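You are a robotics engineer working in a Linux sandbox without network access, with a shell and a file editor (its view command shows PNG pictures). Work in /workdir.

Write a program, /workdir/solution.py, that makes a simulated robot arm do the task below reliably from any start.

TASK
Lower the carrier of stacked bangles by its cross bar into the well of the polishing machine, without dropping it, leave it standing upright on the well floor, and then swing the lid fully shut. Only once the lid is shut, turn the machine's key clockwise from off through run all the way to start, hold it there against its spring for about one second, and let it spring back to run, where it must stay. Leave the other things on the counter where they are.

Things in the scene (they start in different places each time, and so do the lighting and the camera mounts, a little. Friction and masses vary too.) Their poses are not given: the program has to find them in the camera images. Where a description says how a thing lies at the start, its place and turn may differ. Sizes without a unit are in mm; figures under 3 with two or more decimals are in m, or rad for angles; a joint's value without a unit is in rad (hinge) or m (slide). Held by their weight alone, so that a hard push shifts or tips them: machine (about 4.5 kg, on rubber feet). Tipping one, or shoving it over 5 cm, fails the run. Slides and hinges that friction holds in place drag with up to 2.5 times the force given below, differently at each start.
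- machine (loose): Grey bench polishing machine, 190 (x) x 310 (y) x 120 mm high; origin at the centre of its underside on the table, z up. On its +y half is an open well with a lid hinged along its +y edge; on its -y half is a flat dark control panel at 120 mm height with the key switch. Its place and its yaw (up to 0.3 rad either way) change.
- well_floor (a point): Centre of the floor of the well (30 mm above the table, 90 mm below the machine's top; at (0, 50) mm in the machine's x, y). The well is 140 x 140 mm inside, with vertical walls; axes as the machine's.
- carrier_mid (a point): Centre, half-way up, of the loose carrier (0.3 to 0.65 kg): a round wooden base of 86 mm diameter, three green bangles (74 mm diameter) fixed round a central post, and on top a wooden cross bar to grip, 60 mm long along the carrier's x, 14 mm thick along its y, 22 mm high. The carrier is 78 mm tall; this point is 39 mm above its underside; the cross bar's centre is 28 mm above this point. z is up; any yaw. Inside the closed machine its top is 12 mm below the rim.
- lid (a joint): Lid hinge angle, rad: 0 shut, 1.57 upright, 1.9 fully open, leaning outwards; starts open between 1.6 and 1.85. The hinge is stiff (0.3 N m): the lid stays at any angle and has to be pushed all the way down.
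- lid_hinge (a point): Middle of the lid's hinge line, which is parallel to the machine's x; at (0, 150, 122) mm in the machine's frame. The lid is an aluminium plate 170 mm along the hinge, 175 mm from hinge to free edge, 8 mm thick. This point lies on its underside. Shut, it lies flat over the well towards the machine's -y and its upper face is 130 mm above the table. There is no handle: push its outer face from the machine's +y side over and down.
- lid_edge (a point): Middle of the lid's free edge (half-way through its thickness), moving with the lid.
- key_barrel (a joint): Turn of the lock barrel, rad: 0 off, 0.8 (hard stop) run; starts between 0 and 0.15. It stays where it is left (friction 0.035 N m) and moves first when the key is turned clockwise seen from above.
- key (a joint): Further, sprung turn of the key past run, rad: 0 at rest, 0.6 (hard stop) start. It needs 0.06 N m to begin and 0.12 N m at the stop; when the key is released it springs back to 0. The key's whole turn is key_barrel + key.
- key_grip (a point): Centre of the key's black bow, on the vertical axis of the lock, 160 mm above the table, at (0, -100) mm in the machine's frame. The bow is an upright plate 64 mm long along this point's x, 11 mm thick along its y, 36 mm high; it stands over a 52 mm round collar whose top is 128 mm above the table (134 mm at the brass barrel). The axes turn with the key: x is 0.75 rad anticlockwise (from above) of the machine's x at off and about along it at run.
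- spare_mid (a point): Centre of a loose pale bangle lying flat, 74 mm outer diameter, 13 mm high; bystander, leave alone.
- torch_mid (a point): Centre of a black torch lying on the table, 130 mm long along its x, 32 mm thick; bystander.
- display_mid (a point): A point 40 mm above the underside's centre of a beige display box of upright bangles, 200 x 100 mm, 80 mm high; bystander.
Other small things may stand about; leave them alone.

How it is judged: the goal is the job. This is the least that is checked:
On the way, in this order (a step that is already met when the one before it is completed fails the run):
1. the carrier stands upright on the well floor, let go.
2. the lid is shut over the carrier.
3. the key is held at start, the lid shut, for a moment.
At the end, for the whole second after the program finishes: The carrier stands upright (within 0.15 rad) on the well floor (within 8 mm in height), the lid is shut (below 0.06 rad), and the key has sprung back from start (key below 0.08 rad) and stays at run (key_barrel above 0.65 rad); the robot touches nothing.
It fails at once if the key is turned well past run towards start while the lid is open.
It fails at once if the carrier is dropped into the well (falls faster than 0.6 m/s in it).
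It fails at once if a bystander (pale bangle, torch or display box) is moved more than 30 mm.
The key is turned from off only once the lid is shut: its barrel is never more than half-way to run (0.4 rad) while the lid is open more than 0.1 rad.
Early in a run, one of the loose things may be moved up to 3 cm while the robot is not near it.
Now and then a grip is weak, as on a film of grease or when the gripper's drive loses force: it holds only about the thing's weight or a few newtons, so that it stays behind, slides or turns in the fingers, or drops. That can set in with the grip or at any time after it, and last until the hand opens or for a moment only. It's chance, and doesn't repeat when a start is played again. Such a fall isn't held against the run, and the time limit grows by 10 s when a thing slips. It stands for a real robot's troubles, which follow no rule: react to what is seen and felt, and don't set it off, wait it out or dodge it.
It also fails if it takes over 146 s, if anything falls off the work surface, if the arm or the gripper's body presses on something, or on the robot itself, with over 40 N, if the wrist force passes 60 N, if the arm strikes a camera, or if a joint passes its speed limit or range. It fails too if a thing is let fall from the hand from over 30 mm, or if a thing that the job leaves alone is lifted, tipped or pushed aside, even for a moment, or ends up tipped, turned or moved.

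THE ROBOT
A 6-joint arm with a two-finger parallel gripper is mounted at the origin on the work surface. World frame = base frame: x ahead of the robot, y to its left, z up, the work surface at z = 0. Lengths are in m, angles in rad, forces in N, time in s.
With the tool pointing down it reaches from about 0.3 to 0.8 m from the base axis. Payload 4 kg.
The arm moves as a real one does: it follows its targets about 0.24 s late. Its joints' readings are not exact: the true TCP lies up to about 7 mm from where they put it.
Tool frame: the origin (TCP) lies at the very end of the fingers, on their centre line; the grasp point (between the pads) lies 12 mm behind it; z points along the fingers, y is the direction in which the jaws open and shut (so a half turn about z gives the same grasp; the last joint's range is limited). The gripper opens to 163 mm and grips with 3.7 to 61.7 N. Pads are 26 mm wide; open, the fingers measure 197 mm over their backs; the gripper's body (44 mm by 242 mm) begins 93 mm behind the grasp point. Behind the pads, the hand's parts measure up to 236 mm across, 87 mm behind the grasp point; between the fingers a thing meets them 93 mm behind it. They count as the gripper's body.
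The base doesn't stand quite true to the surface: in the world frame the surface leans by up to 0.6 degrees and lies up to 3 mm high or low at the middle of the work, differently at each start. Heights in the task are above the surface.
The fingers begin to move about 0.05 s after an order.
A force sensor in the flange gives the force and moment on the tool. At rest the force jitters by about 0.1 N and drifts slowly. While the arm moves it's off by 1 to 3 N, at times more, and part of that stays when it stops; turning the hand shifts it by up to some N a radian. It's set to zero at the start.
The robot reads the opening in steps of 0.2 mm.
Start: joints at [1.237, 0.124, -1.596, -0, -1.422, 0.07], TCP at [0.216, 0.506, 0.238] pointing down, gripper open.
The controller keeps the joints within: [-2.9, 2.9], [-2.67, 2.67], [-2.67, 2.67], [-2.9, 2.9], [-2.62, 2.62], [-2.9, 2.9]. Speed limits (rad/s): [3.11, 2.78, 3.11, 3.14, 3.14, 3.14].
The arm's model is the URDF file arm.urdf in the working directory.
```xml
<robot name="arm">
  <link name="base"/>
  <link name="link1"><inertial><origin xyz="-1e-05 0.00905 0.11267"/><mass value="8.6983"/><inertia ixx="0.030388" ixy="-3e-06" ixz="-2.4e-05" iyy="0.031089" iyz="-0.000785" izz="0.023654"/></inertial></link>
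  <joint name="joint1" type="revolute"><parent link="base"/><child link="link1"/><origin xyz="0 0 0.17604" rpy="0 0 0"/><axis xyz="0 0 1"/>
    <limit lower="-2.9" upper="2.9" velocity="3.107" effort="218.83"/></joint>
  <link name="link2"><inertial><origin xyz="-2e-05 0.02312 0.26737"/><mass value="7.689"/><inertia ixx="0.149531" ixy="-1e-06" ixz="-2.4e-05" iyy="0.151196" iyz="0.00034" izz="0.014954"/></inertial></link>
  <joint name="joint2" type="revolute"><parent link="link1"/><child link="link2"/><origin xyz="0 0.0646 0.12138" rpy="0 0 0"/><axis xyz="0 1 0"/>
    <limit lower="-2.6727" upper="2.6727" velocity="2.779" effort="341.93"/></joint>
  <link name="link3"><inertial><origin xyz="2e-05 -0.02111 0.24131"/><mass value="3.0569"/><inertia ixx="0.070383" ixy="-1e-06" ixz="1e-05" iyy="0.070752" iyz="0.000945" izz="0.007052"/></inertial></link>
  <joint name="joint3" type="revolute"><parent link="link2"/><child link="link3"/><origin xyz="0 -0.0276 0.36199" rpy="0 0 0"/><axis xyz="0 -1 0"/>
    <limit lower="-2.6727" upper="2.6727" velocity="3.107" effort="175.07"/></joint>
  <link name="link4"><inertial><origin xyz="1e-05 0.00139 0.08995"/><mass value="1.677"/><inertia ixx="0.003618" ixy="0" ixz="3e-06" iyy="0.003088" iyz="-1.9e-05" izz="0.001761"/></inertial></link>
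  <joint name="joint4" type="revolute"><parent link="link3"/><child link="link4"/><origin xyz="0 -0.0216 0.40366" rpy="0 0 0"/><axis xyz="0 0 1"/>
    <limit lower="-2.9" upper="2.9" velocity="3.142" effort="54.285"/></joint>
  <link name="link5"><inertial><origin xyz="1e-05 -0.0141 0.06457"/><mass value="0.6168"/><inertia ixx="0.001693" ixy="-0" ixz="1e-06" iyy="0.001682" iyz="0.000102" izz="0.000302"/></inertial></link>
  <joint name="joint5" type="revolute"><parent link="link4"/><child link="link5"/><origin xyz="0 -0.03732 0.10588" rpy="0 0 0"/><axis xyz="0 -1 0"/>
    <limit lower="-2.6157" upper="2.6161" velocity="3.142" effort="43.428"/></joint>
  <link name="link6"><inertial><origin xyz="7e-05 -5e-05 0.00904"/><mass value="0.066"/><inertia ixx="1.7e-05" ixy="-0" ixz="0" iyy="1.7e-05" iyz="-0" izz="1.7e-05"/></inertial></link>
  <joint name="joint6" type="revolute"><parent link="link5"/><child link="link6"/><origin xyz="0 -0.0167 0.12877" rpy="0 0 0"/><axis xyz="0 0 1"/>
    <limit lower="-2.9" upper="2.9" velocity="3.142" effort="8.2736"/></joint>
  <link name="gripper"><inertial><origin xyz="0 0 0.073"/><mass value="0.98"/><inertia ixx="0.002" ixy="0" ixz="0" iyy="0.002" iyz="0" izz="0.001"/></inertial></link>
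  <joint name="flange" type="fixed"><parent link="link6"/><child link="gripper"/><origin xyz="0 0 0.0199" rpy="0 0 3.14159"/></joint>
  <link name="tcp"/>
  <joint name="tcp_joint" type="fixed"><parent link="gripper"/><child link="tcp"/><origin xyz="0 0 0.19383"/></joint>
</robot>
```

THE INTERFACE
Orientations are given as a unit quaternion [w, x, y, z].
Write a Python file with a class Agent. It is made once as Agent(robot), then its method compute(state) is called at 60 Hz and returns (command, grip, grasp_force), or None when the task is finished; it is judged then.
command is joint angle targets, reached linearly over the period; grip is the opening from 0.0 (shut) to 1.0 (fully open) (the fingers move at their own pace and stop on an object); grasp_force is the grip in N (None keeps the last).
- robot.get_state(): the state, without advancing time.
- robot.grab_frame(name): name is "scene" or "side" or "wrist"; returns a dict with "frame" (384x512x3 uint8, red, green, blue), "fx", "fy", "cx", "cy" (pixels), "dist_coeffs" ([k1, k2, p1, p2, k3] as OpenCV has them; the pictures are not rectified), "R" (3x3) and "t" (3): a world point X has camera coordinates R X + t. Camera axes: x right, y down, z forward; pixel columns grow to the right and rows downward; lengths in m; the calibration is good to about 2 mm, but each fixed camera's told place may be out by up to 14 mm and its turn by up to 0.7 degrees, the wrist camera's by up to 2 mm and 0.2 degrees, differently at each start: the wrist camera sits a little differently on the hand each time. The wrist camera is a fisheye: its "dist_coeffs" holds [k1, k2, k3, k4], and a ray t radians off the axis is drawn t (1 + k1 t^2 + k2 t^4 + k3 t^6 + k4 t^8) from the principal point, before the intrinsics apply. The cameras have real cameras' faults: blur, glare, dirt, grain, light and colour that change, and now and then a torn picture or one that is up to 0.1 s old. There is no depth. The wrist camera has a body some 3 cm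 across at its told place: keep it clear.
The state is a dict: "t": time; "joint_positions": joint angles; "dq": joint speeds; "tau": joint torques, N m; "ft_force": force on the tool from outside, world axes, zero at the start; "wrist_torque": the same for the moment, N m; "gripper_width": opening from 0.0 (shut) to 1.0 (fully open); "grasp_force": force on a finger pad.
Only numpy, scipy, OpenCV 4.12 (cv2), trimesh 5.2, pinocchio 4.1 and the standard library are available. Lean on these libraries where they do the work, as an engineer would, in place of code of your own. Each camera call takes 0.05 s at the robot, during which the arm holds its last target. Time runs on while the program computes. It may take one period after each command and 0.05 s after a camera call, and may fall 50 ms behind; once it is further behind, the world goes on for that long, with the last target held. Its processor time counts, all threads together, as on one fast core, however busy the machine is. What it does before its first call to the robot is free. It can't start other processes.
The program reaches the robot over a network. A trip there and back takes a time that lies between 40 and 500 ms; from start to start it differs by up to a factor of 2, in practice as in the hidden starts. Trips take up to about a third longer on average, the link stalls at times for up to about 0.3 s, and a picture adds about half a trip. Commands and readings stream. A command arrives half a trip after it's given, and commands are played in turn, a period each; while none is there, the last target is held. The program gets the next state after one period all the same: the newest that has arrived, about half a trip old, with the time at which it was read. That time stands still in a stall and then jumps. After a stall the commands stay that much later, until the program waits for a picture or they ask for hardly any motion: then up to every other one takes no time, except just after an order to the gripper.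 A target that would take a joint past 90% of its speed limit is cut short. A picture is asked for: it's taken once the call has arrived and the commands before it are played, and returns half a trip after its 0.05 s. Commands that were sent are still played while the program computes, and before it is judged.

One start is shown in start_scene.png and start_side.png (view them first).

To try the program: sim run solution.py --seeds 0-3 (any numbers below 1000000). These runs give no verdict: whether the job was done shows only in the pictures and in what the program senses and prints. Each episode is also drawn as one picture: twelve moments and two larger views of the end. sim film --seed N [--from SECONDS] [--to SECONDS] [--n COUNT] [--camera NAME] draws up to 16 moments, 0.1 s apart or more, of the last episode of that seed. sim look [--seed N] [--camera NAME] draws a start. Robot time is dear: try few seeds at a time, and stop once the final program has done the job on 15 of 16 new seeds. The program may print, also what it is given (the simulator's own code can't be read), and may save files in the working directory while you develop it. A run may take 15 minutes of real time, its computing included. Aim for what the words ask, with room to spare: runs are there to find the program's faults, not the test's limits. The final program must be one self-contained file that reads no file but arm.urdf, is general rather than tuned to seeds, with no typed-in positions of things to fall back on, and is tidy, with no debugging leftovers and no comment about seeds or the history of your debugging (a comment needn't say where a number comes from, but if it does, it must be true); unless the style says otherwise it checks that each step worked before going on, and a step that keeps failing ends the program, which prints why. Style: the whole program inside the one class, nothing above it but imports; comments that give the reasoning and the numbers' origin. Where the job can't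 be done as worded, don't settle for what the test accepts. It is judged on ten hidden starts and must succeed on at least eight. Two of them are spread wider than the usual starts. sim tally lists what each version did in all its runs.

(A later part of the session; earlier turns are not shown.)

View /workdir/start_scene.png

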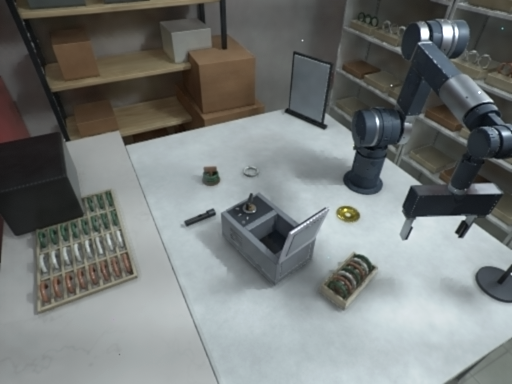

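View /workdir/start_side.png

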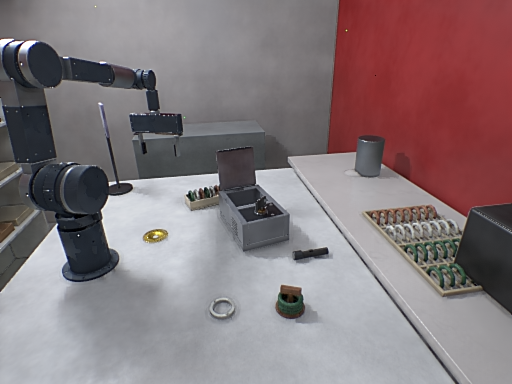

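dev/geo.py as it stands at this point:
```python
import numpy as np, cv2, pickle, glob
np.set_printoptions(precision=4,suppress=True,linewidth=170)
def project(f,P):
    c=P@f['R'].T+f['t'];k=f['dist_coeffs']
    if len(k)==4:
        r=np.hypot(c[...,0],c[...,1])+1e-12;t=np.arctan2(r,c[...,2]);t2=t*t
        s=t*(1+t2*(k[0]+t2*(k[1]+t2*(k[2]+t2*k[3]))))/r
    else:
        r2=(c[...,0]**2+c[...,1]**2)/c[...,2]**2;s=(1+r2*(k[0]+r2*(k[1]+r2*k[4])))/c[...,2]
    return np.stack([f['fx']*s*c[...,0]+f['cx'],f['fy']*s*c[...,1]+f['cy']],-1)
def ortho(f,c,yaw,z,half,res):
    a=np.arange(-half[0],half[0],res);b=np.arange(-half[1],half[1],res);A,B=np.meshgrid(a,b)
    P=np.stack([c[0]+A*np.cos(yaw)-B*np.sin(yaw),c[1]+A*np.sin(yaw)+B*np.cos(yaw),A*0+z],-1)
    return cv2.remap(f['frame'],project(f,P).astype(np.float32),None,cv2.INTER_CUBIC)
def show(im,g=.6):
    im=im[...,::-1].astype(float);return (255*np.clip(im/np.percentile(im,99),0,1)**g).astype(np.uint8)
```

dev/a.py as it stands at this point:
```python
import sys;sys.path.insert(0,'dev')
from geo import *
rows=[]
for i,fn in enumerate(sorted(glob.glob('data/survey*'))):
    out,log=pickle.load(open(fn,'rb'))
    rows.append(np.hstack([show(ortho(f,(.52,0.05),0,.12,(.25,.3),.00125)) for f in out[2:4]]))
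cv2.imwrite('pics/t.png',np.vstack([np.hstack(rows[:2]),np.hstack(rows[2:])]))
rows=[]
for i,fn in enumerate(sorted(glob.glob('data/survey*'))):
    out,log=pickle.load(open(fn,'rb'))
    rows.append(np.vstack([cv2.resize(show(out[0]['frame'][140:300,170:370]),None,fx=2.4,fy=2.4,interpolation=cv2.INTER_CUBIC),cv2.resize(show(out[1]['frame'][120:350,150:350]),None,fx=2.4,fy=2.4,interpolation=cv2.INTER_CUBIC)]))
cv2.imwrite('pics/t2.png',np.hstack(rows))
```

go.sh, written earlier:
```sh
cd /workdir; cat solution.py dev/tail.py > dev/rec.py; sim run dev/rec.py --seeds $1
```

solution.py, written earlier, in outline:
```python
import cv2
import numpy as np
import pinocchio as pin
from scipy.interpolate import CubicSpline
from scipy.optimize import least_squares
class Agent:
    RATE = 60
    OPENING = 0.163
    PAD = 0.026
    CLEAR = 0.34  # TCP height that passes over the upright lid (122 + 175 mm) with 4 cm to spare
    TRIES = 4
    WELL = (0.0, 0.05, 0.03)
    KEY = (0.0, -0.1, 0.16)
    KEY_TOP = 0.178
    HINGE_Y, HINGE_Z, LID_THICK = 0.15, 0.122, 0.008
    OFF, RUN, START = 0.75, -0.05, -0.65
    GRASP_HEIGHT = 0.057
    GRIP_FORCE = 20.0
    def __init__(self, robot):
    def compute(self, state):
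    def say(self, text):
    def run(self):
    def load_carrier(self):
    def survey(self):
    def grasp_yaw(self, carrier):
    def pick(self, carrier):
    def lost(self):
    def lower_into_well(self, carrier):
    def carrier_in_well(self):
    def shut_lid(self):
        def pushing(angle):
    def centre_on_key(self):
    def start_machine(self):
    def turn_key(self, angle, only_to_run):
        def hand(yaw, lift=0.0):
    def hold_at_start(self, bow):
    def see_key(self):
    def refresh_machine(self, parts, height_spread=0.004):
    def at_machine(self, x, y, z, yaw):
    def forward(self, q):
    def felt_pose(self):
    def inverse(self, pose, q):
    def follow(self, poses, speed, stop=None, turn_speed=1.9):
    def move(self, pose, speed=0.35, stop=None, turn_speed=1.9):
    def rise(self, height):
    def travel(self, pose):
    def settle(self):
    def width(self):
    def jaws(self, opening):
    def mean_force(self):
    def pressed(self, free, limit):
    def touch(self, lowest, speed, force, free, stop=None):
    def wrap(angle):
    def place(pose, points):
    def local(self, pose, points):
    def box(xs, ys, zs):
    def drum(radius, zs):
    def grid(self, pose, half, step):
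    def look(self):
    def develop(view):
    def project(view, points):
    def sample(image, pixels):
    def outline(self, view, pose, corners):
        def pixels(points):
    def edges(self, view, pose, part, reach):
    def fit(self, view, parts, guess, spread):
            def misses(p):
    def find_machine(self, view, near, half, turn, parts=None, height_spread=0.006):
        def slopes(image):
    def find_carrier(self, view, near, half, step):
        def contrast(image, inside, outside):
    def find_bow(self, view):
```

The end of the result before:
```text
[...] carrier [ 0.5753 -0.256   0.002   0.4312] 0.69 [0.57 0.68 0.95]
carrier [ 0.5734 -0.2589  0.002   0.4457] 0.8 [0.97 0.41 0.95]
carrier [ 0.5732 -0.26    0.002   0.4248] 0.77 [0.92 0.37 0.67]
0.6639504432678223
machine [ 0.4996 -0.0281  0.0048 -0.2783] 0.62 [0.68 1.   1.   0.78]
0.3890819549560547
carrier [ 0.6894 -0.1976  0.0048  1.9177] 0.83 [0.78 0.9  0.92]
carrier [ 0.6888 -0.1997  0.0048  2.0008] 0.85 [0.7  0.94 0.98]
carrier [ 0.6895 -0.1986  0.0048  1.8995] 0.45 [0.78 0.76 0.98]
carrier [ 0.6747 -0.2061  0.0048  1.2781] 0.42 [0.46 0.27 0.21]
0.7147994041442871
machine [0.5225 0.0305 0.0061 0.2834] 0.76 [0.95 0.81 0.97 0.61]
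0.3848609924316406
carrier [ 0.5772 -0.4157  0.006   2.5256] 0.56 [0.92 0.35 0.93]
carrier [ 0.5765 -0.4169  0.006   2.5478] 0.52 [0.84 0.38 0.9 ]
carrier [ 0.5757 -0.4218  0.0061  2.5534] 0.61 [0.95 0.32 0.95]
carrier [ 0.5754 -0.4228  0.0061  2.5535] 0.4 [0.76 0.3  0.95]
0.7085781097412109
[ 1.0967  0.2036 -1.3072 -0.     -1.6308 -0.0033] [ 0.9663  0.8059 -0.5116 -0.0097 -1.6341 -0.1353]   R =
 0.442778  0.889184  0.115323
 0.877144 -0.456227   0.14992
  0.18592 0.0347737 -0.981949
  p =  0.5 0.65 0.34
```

```bash
cd /workdir; bash dev/go.sh 0
```

```text
seed 0: ran (66.01 s, 0.56 s of it while the program computed)
  peaks (forces smoothed over 0.04 s; joint_speed as a share of its limit): {'wrist_N': 35.26, 'joint_speed': 0.6}
  printed:
       5.3   machine [ 0.4995 -0.0281  0.0045 -0.2779] 0.61 [0.63 1.   1.   0.78]
       5.3   carrier [ 0.6803 -0.2106  0.0045  1.9045] 0.83 [0.89 0.94 0.98]
       9.8   carrier [ 0.6877 -0.2006  0.0044  1.9608] 0.69 [0.81 0.93 0.95]
      19.6   machine [ 0.4998 -0.0277  0.0064 -0.2775] 0.60 [0.7  0.74 1.   0.68]
      26.5 s  carrier set down -0.9 mm from the expected height
      31.2   carrier [0.5122 0.0211 0.0364 1.2837] 0.65 [1.   0.92 0.  ]
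      31.2 s  the carrier stands in the well
      42.6 s  lid shut, -0.2 mm from the expected height
      45.6   machine [ 0.4991 -0.0288  0.0066 -0.2751] 0.38 [0.54 0.72 0.83]
      49.9   machine [ 0.5013 -0.0315  0.0065 -0.276 ] 0.51 [0.59 0.98 0.73]
      58.9 s  key held within -0.020 rad of start
      64.3   bow [ 0.473  -0.1264  0.1846 -0.2756] 0.00 [0.08]
      64.3 s  the key stands -0.05 rad from run
      64.3 s  done
    data/run_1799214770893.pkl
seed 0 drawn, picture: /workdir/pics/film_6_0.png
1 run
```

View /workdir/pics/film_6_0.png

```bash
cd /workdir; python -c "import matplotlib" ; cat > dev/plot.py <<'E'
import sys;sys.path[:0]=['dev','.']
from geo import *
from solution import Agent
a=Agent(None)
def load(fn):
    log,notes,said=pickle.load(open(fn,'rb'));P=[]
    for l in log: a.state=l[0];P.append(a.felt_pose())
    g=lambda k:np.array([l[0][k] for l in log])
    return dict(t=g('t'),P=np.array(P),C=np.array([l[2] for l in log]),F=g('ft_force'),M=g('wrist_torque'),w=g('gripper_width')*163,gf=g('grasp_force'),notes=notes,said=said)
def panel(t,ys,name,W=1600,H=200):
    im=np.full((H,W,3),255,np.uint8);lo,hi=min(y.min() for y in ys),max(y.max() for y in ys)+1e-9
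    for k in np.arange(np.ceil(t[0]),t[-1],1 if t[-1]-t[0]<30 else 5):
        x=int((k-t[0])/(t[-1]-t[0])*(W-1));cv2.line(im,(x,0),(x,H),(225,)*3);cv2.putText(im,'%d'%k,(x,H-3),0,.4,(0,0,0))
    for v in np.linspace(lo,hi,5):
        y=int(H-10-(v-lo)/(hi-lo)*(H-20));cv2.line(im,(0,y),(W,y),(225,)*3);cv2.putText(im,'%.3f'%v,(0,y+4),0,.4,(0,0,0))
    for y,c in zip(ys,[(0,0,255),(0,160,0),(255,0,0)]):
        cv2.polylines(im,[np.c_[(t-t[0])/(t[-1]-t[0])*(W-1),H-10-(y-lo)/(hi-lo)*(H-20)].astype(np.int32)],False,c)
    cv2.putText(im,name,(70,15),0,.5,(0,0,0));return im
def views(notes):
    ims=[]
    for t,what,v,parts,pose,best,sup,m in notes:
        c=a.project(v,a.place(pose,[(0,-.03,.12) if what=='machine' else (0,0,.04 if what=='carrier' else 0)]))[0];k=1.7 if what=='machine' else 4
        A=np.array([[k,0,200-k*c[0]],[0,k,200-k*c[1]]]);o=cv2.warpAffine(show(v['frame']),A,(400,400),flags=cv2.INTER_CUBIC)
        if what=='bow': pose=pose+(0,0,0,best);parts=[(a.box((-.032,.032),(-.0055,.0055),(0,)),)]
        for p in parts:
            for u in a.project(v,a.place(pose,a.outline(v,pose,p[0])[0])): cv2.circle(o,tuple(np.rint(A@np.r_[u,1]).astype(int).tolist()),1,(255,255,0),-1)
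        cv2.putText(o,'%.1f %s'%(t,what),(5,15),0,.5,(0,0,255));ims.append(o)
    while len(ims)%4: ims.append(ims[0]*0)
    return np.vstack([np.hstack(ims[i:i+4]) for i in range(0,len(ims),4)])
if __name__=='__main__':
    d=load(sys.argv[1]);t=d['t'];k=(t>=float(sys.argv[2]))&(t<=float(sys.argv[3])) if len(sys.argv)>2 else t>=0;t=t[k]
    cv2.imwrite('pics/p.png',np.vstack([panel(t,[d['P'][k,2],d['C'][k,2]],'z'),panel(t,list(d['F'][k].T),'F'),panel(t,[d['M'][k,2]],'Mz'),panel(t,[d['P'][k,3],d['C'][k,3]],'yaw'),panel(t,[np.minimum(d['w'][k],25),d['gf'][k]],'w, gf')]))
    cv2.imwrite('pics/v.png',views(d['notes']))
E
python dev/plot.py data/run_1799214770893.pkl
```

View /workdir/pics/p.png

View /workdir/pics/v.png

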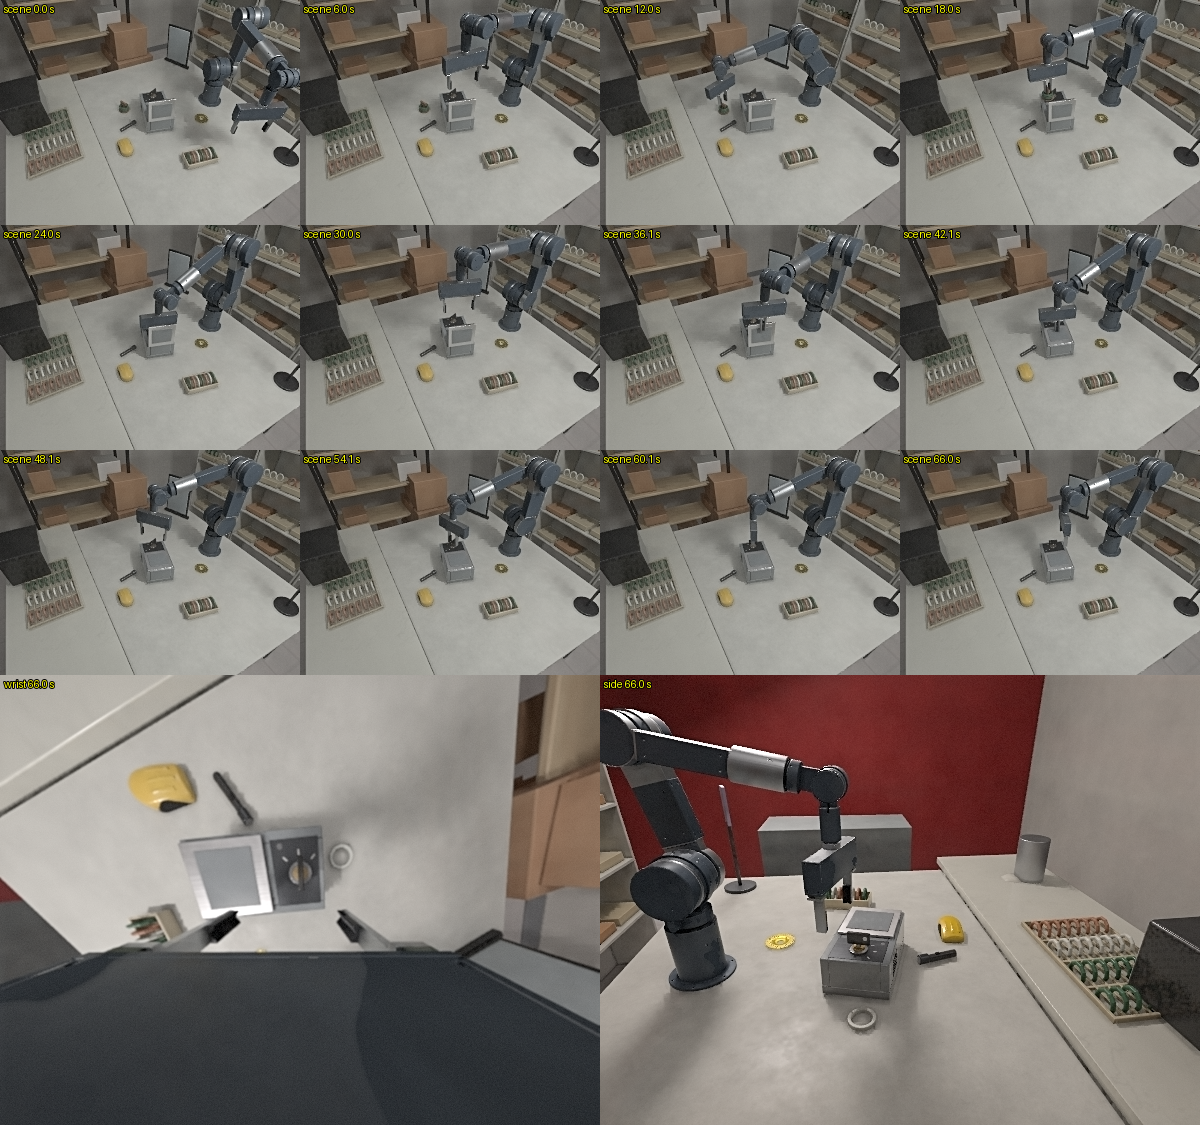

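```text
Traceback (most recent call last):
  File "<string>", line 1, in <module>
    import matplotlib
ModuleNotFoundError: No module named 'matplotlib'
```

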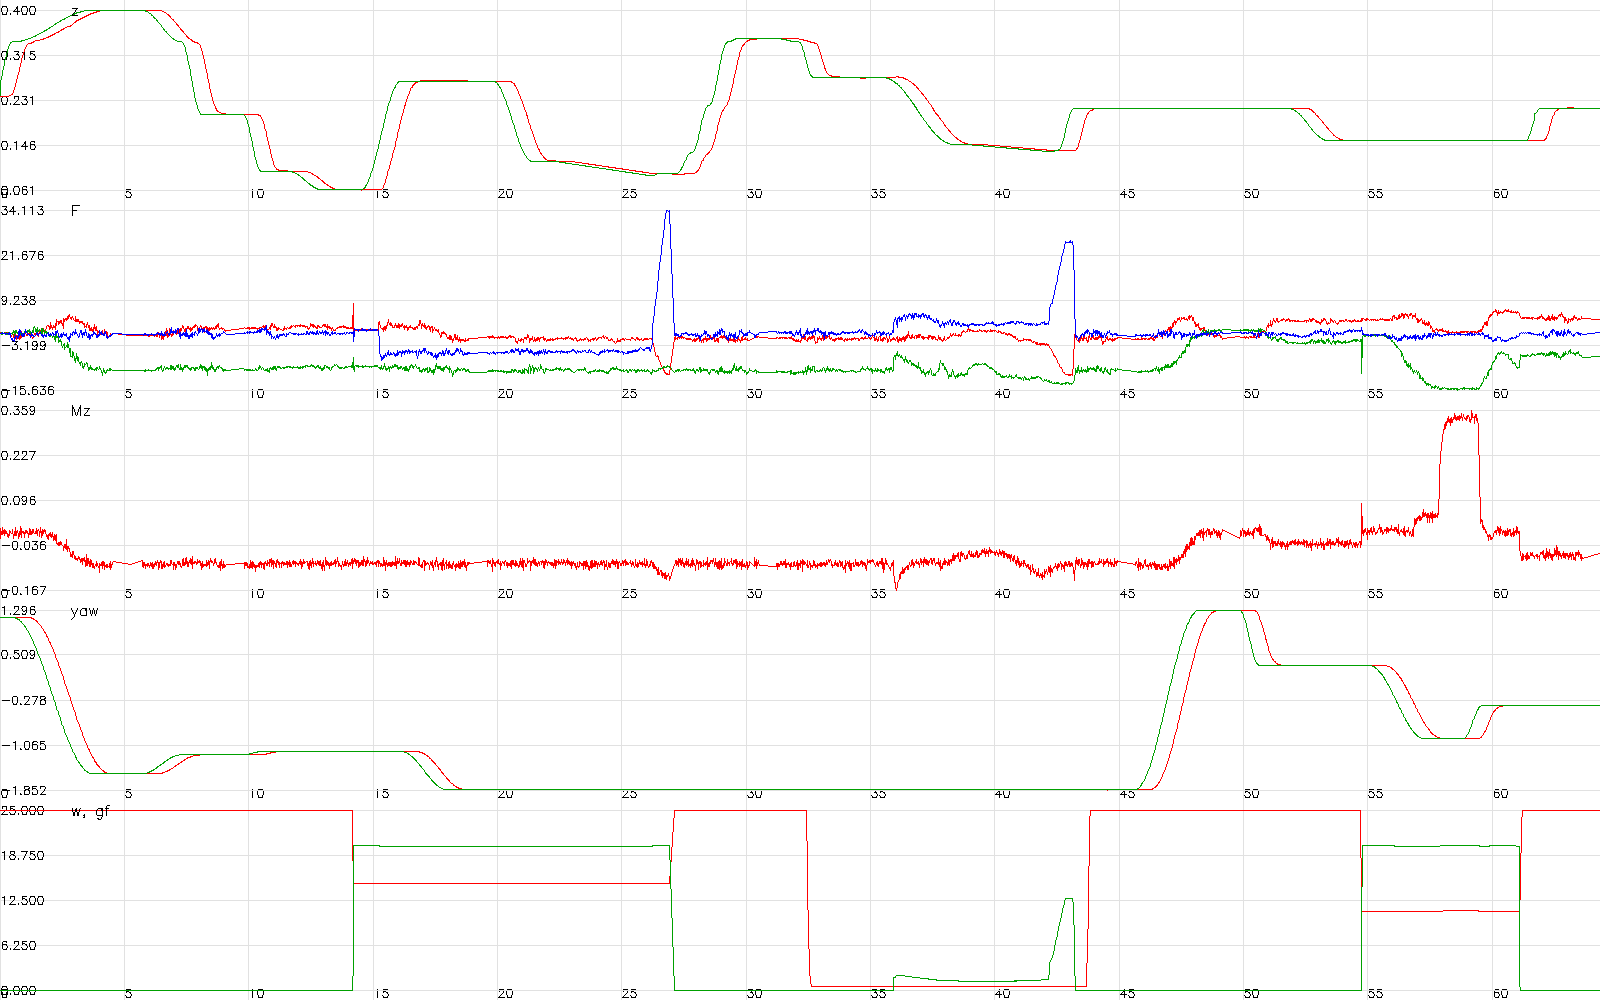

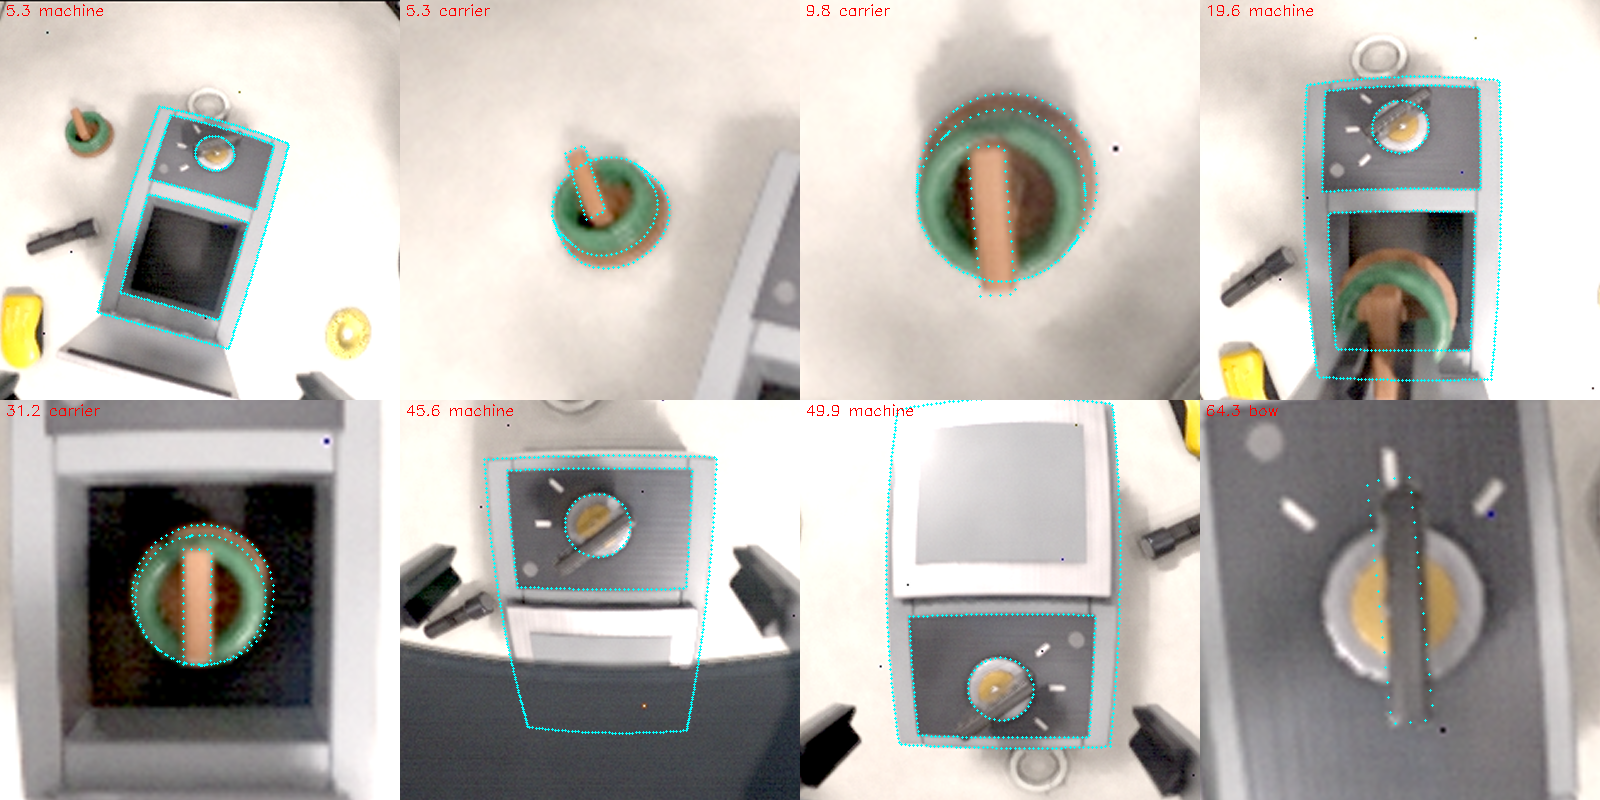

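```bash
cd /workdir; cat > dev/a.py <<'E'
import sys;sys.path[:0]=['dev','.']
from plot import *
d=load('data/run_1799214770893.pkl');v=d['notes'][0][2]
out,log=pickle.load(open(sorted(glob.glob('data/survey*'))[2],'rb'))
A=show(ortho(v,(.55,-.1),0,0.04,(.3,.4),.001));B=show(ortho(out[2],(.55,-.1),0,0.04,(.3,.4),.001))
cv2.imwrite('pics/t.png',np.hstack([A,B,cv2.addWeighted(A,.5,B,.5,0)]))
k=(d['t']>25.8)&(d['t']<27.2)
print(np.c_[d['t'],d['P'][:,2]*1e3,d['C'][:,2]*1e3,d['F'][:,2]][k][::4])
E
python dev/a.py
```

View /workdir/pics/t.png

```text
[[25.8167 95.3314 90.6835 -4.4192]
 [25.8833 94.8664 90.2168 -4.6707]
 [25.95   94.3979 89.7501 -4.2257]
 [26.0083 93.9952 89.2835 -4.0665]
 [26.0833 93.4676 88.8168 -4.1578]
 [26.15   93.     88.3501 -4.7567]
 [26.2167 92.5823 87.8835 -2.8794]
 [26.2833 92.4742 88.2203  4.5523]
 [26.35   92.4143 89.8933  7.9167]
 [26.4167 92.3493 91.7305 11.9107]
 [26.475  92.2981 92.5162 15.5035]
 [26.55   92.2194 92.5162 19.9277]
 [26.6167 92.1605 92.5162 23.8375]
 [26.6833 92.0934 92.5162 28.034 ]
 [26.75   92.0323 92.5162 32.0933]
 [26.8083 91.992  92.5162 34.1129]
 [26.8833 91.9884 92.5162 33.7963]
 [26.9167 91.9865 92.5162 33.706 ]
 [26.9167 91.9865 92.5162 33.706 ]
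 [26.9167 91.9865 92.5162 33.706 ]
 [27.15   91.4763 92.5162  0.047 ]]
```

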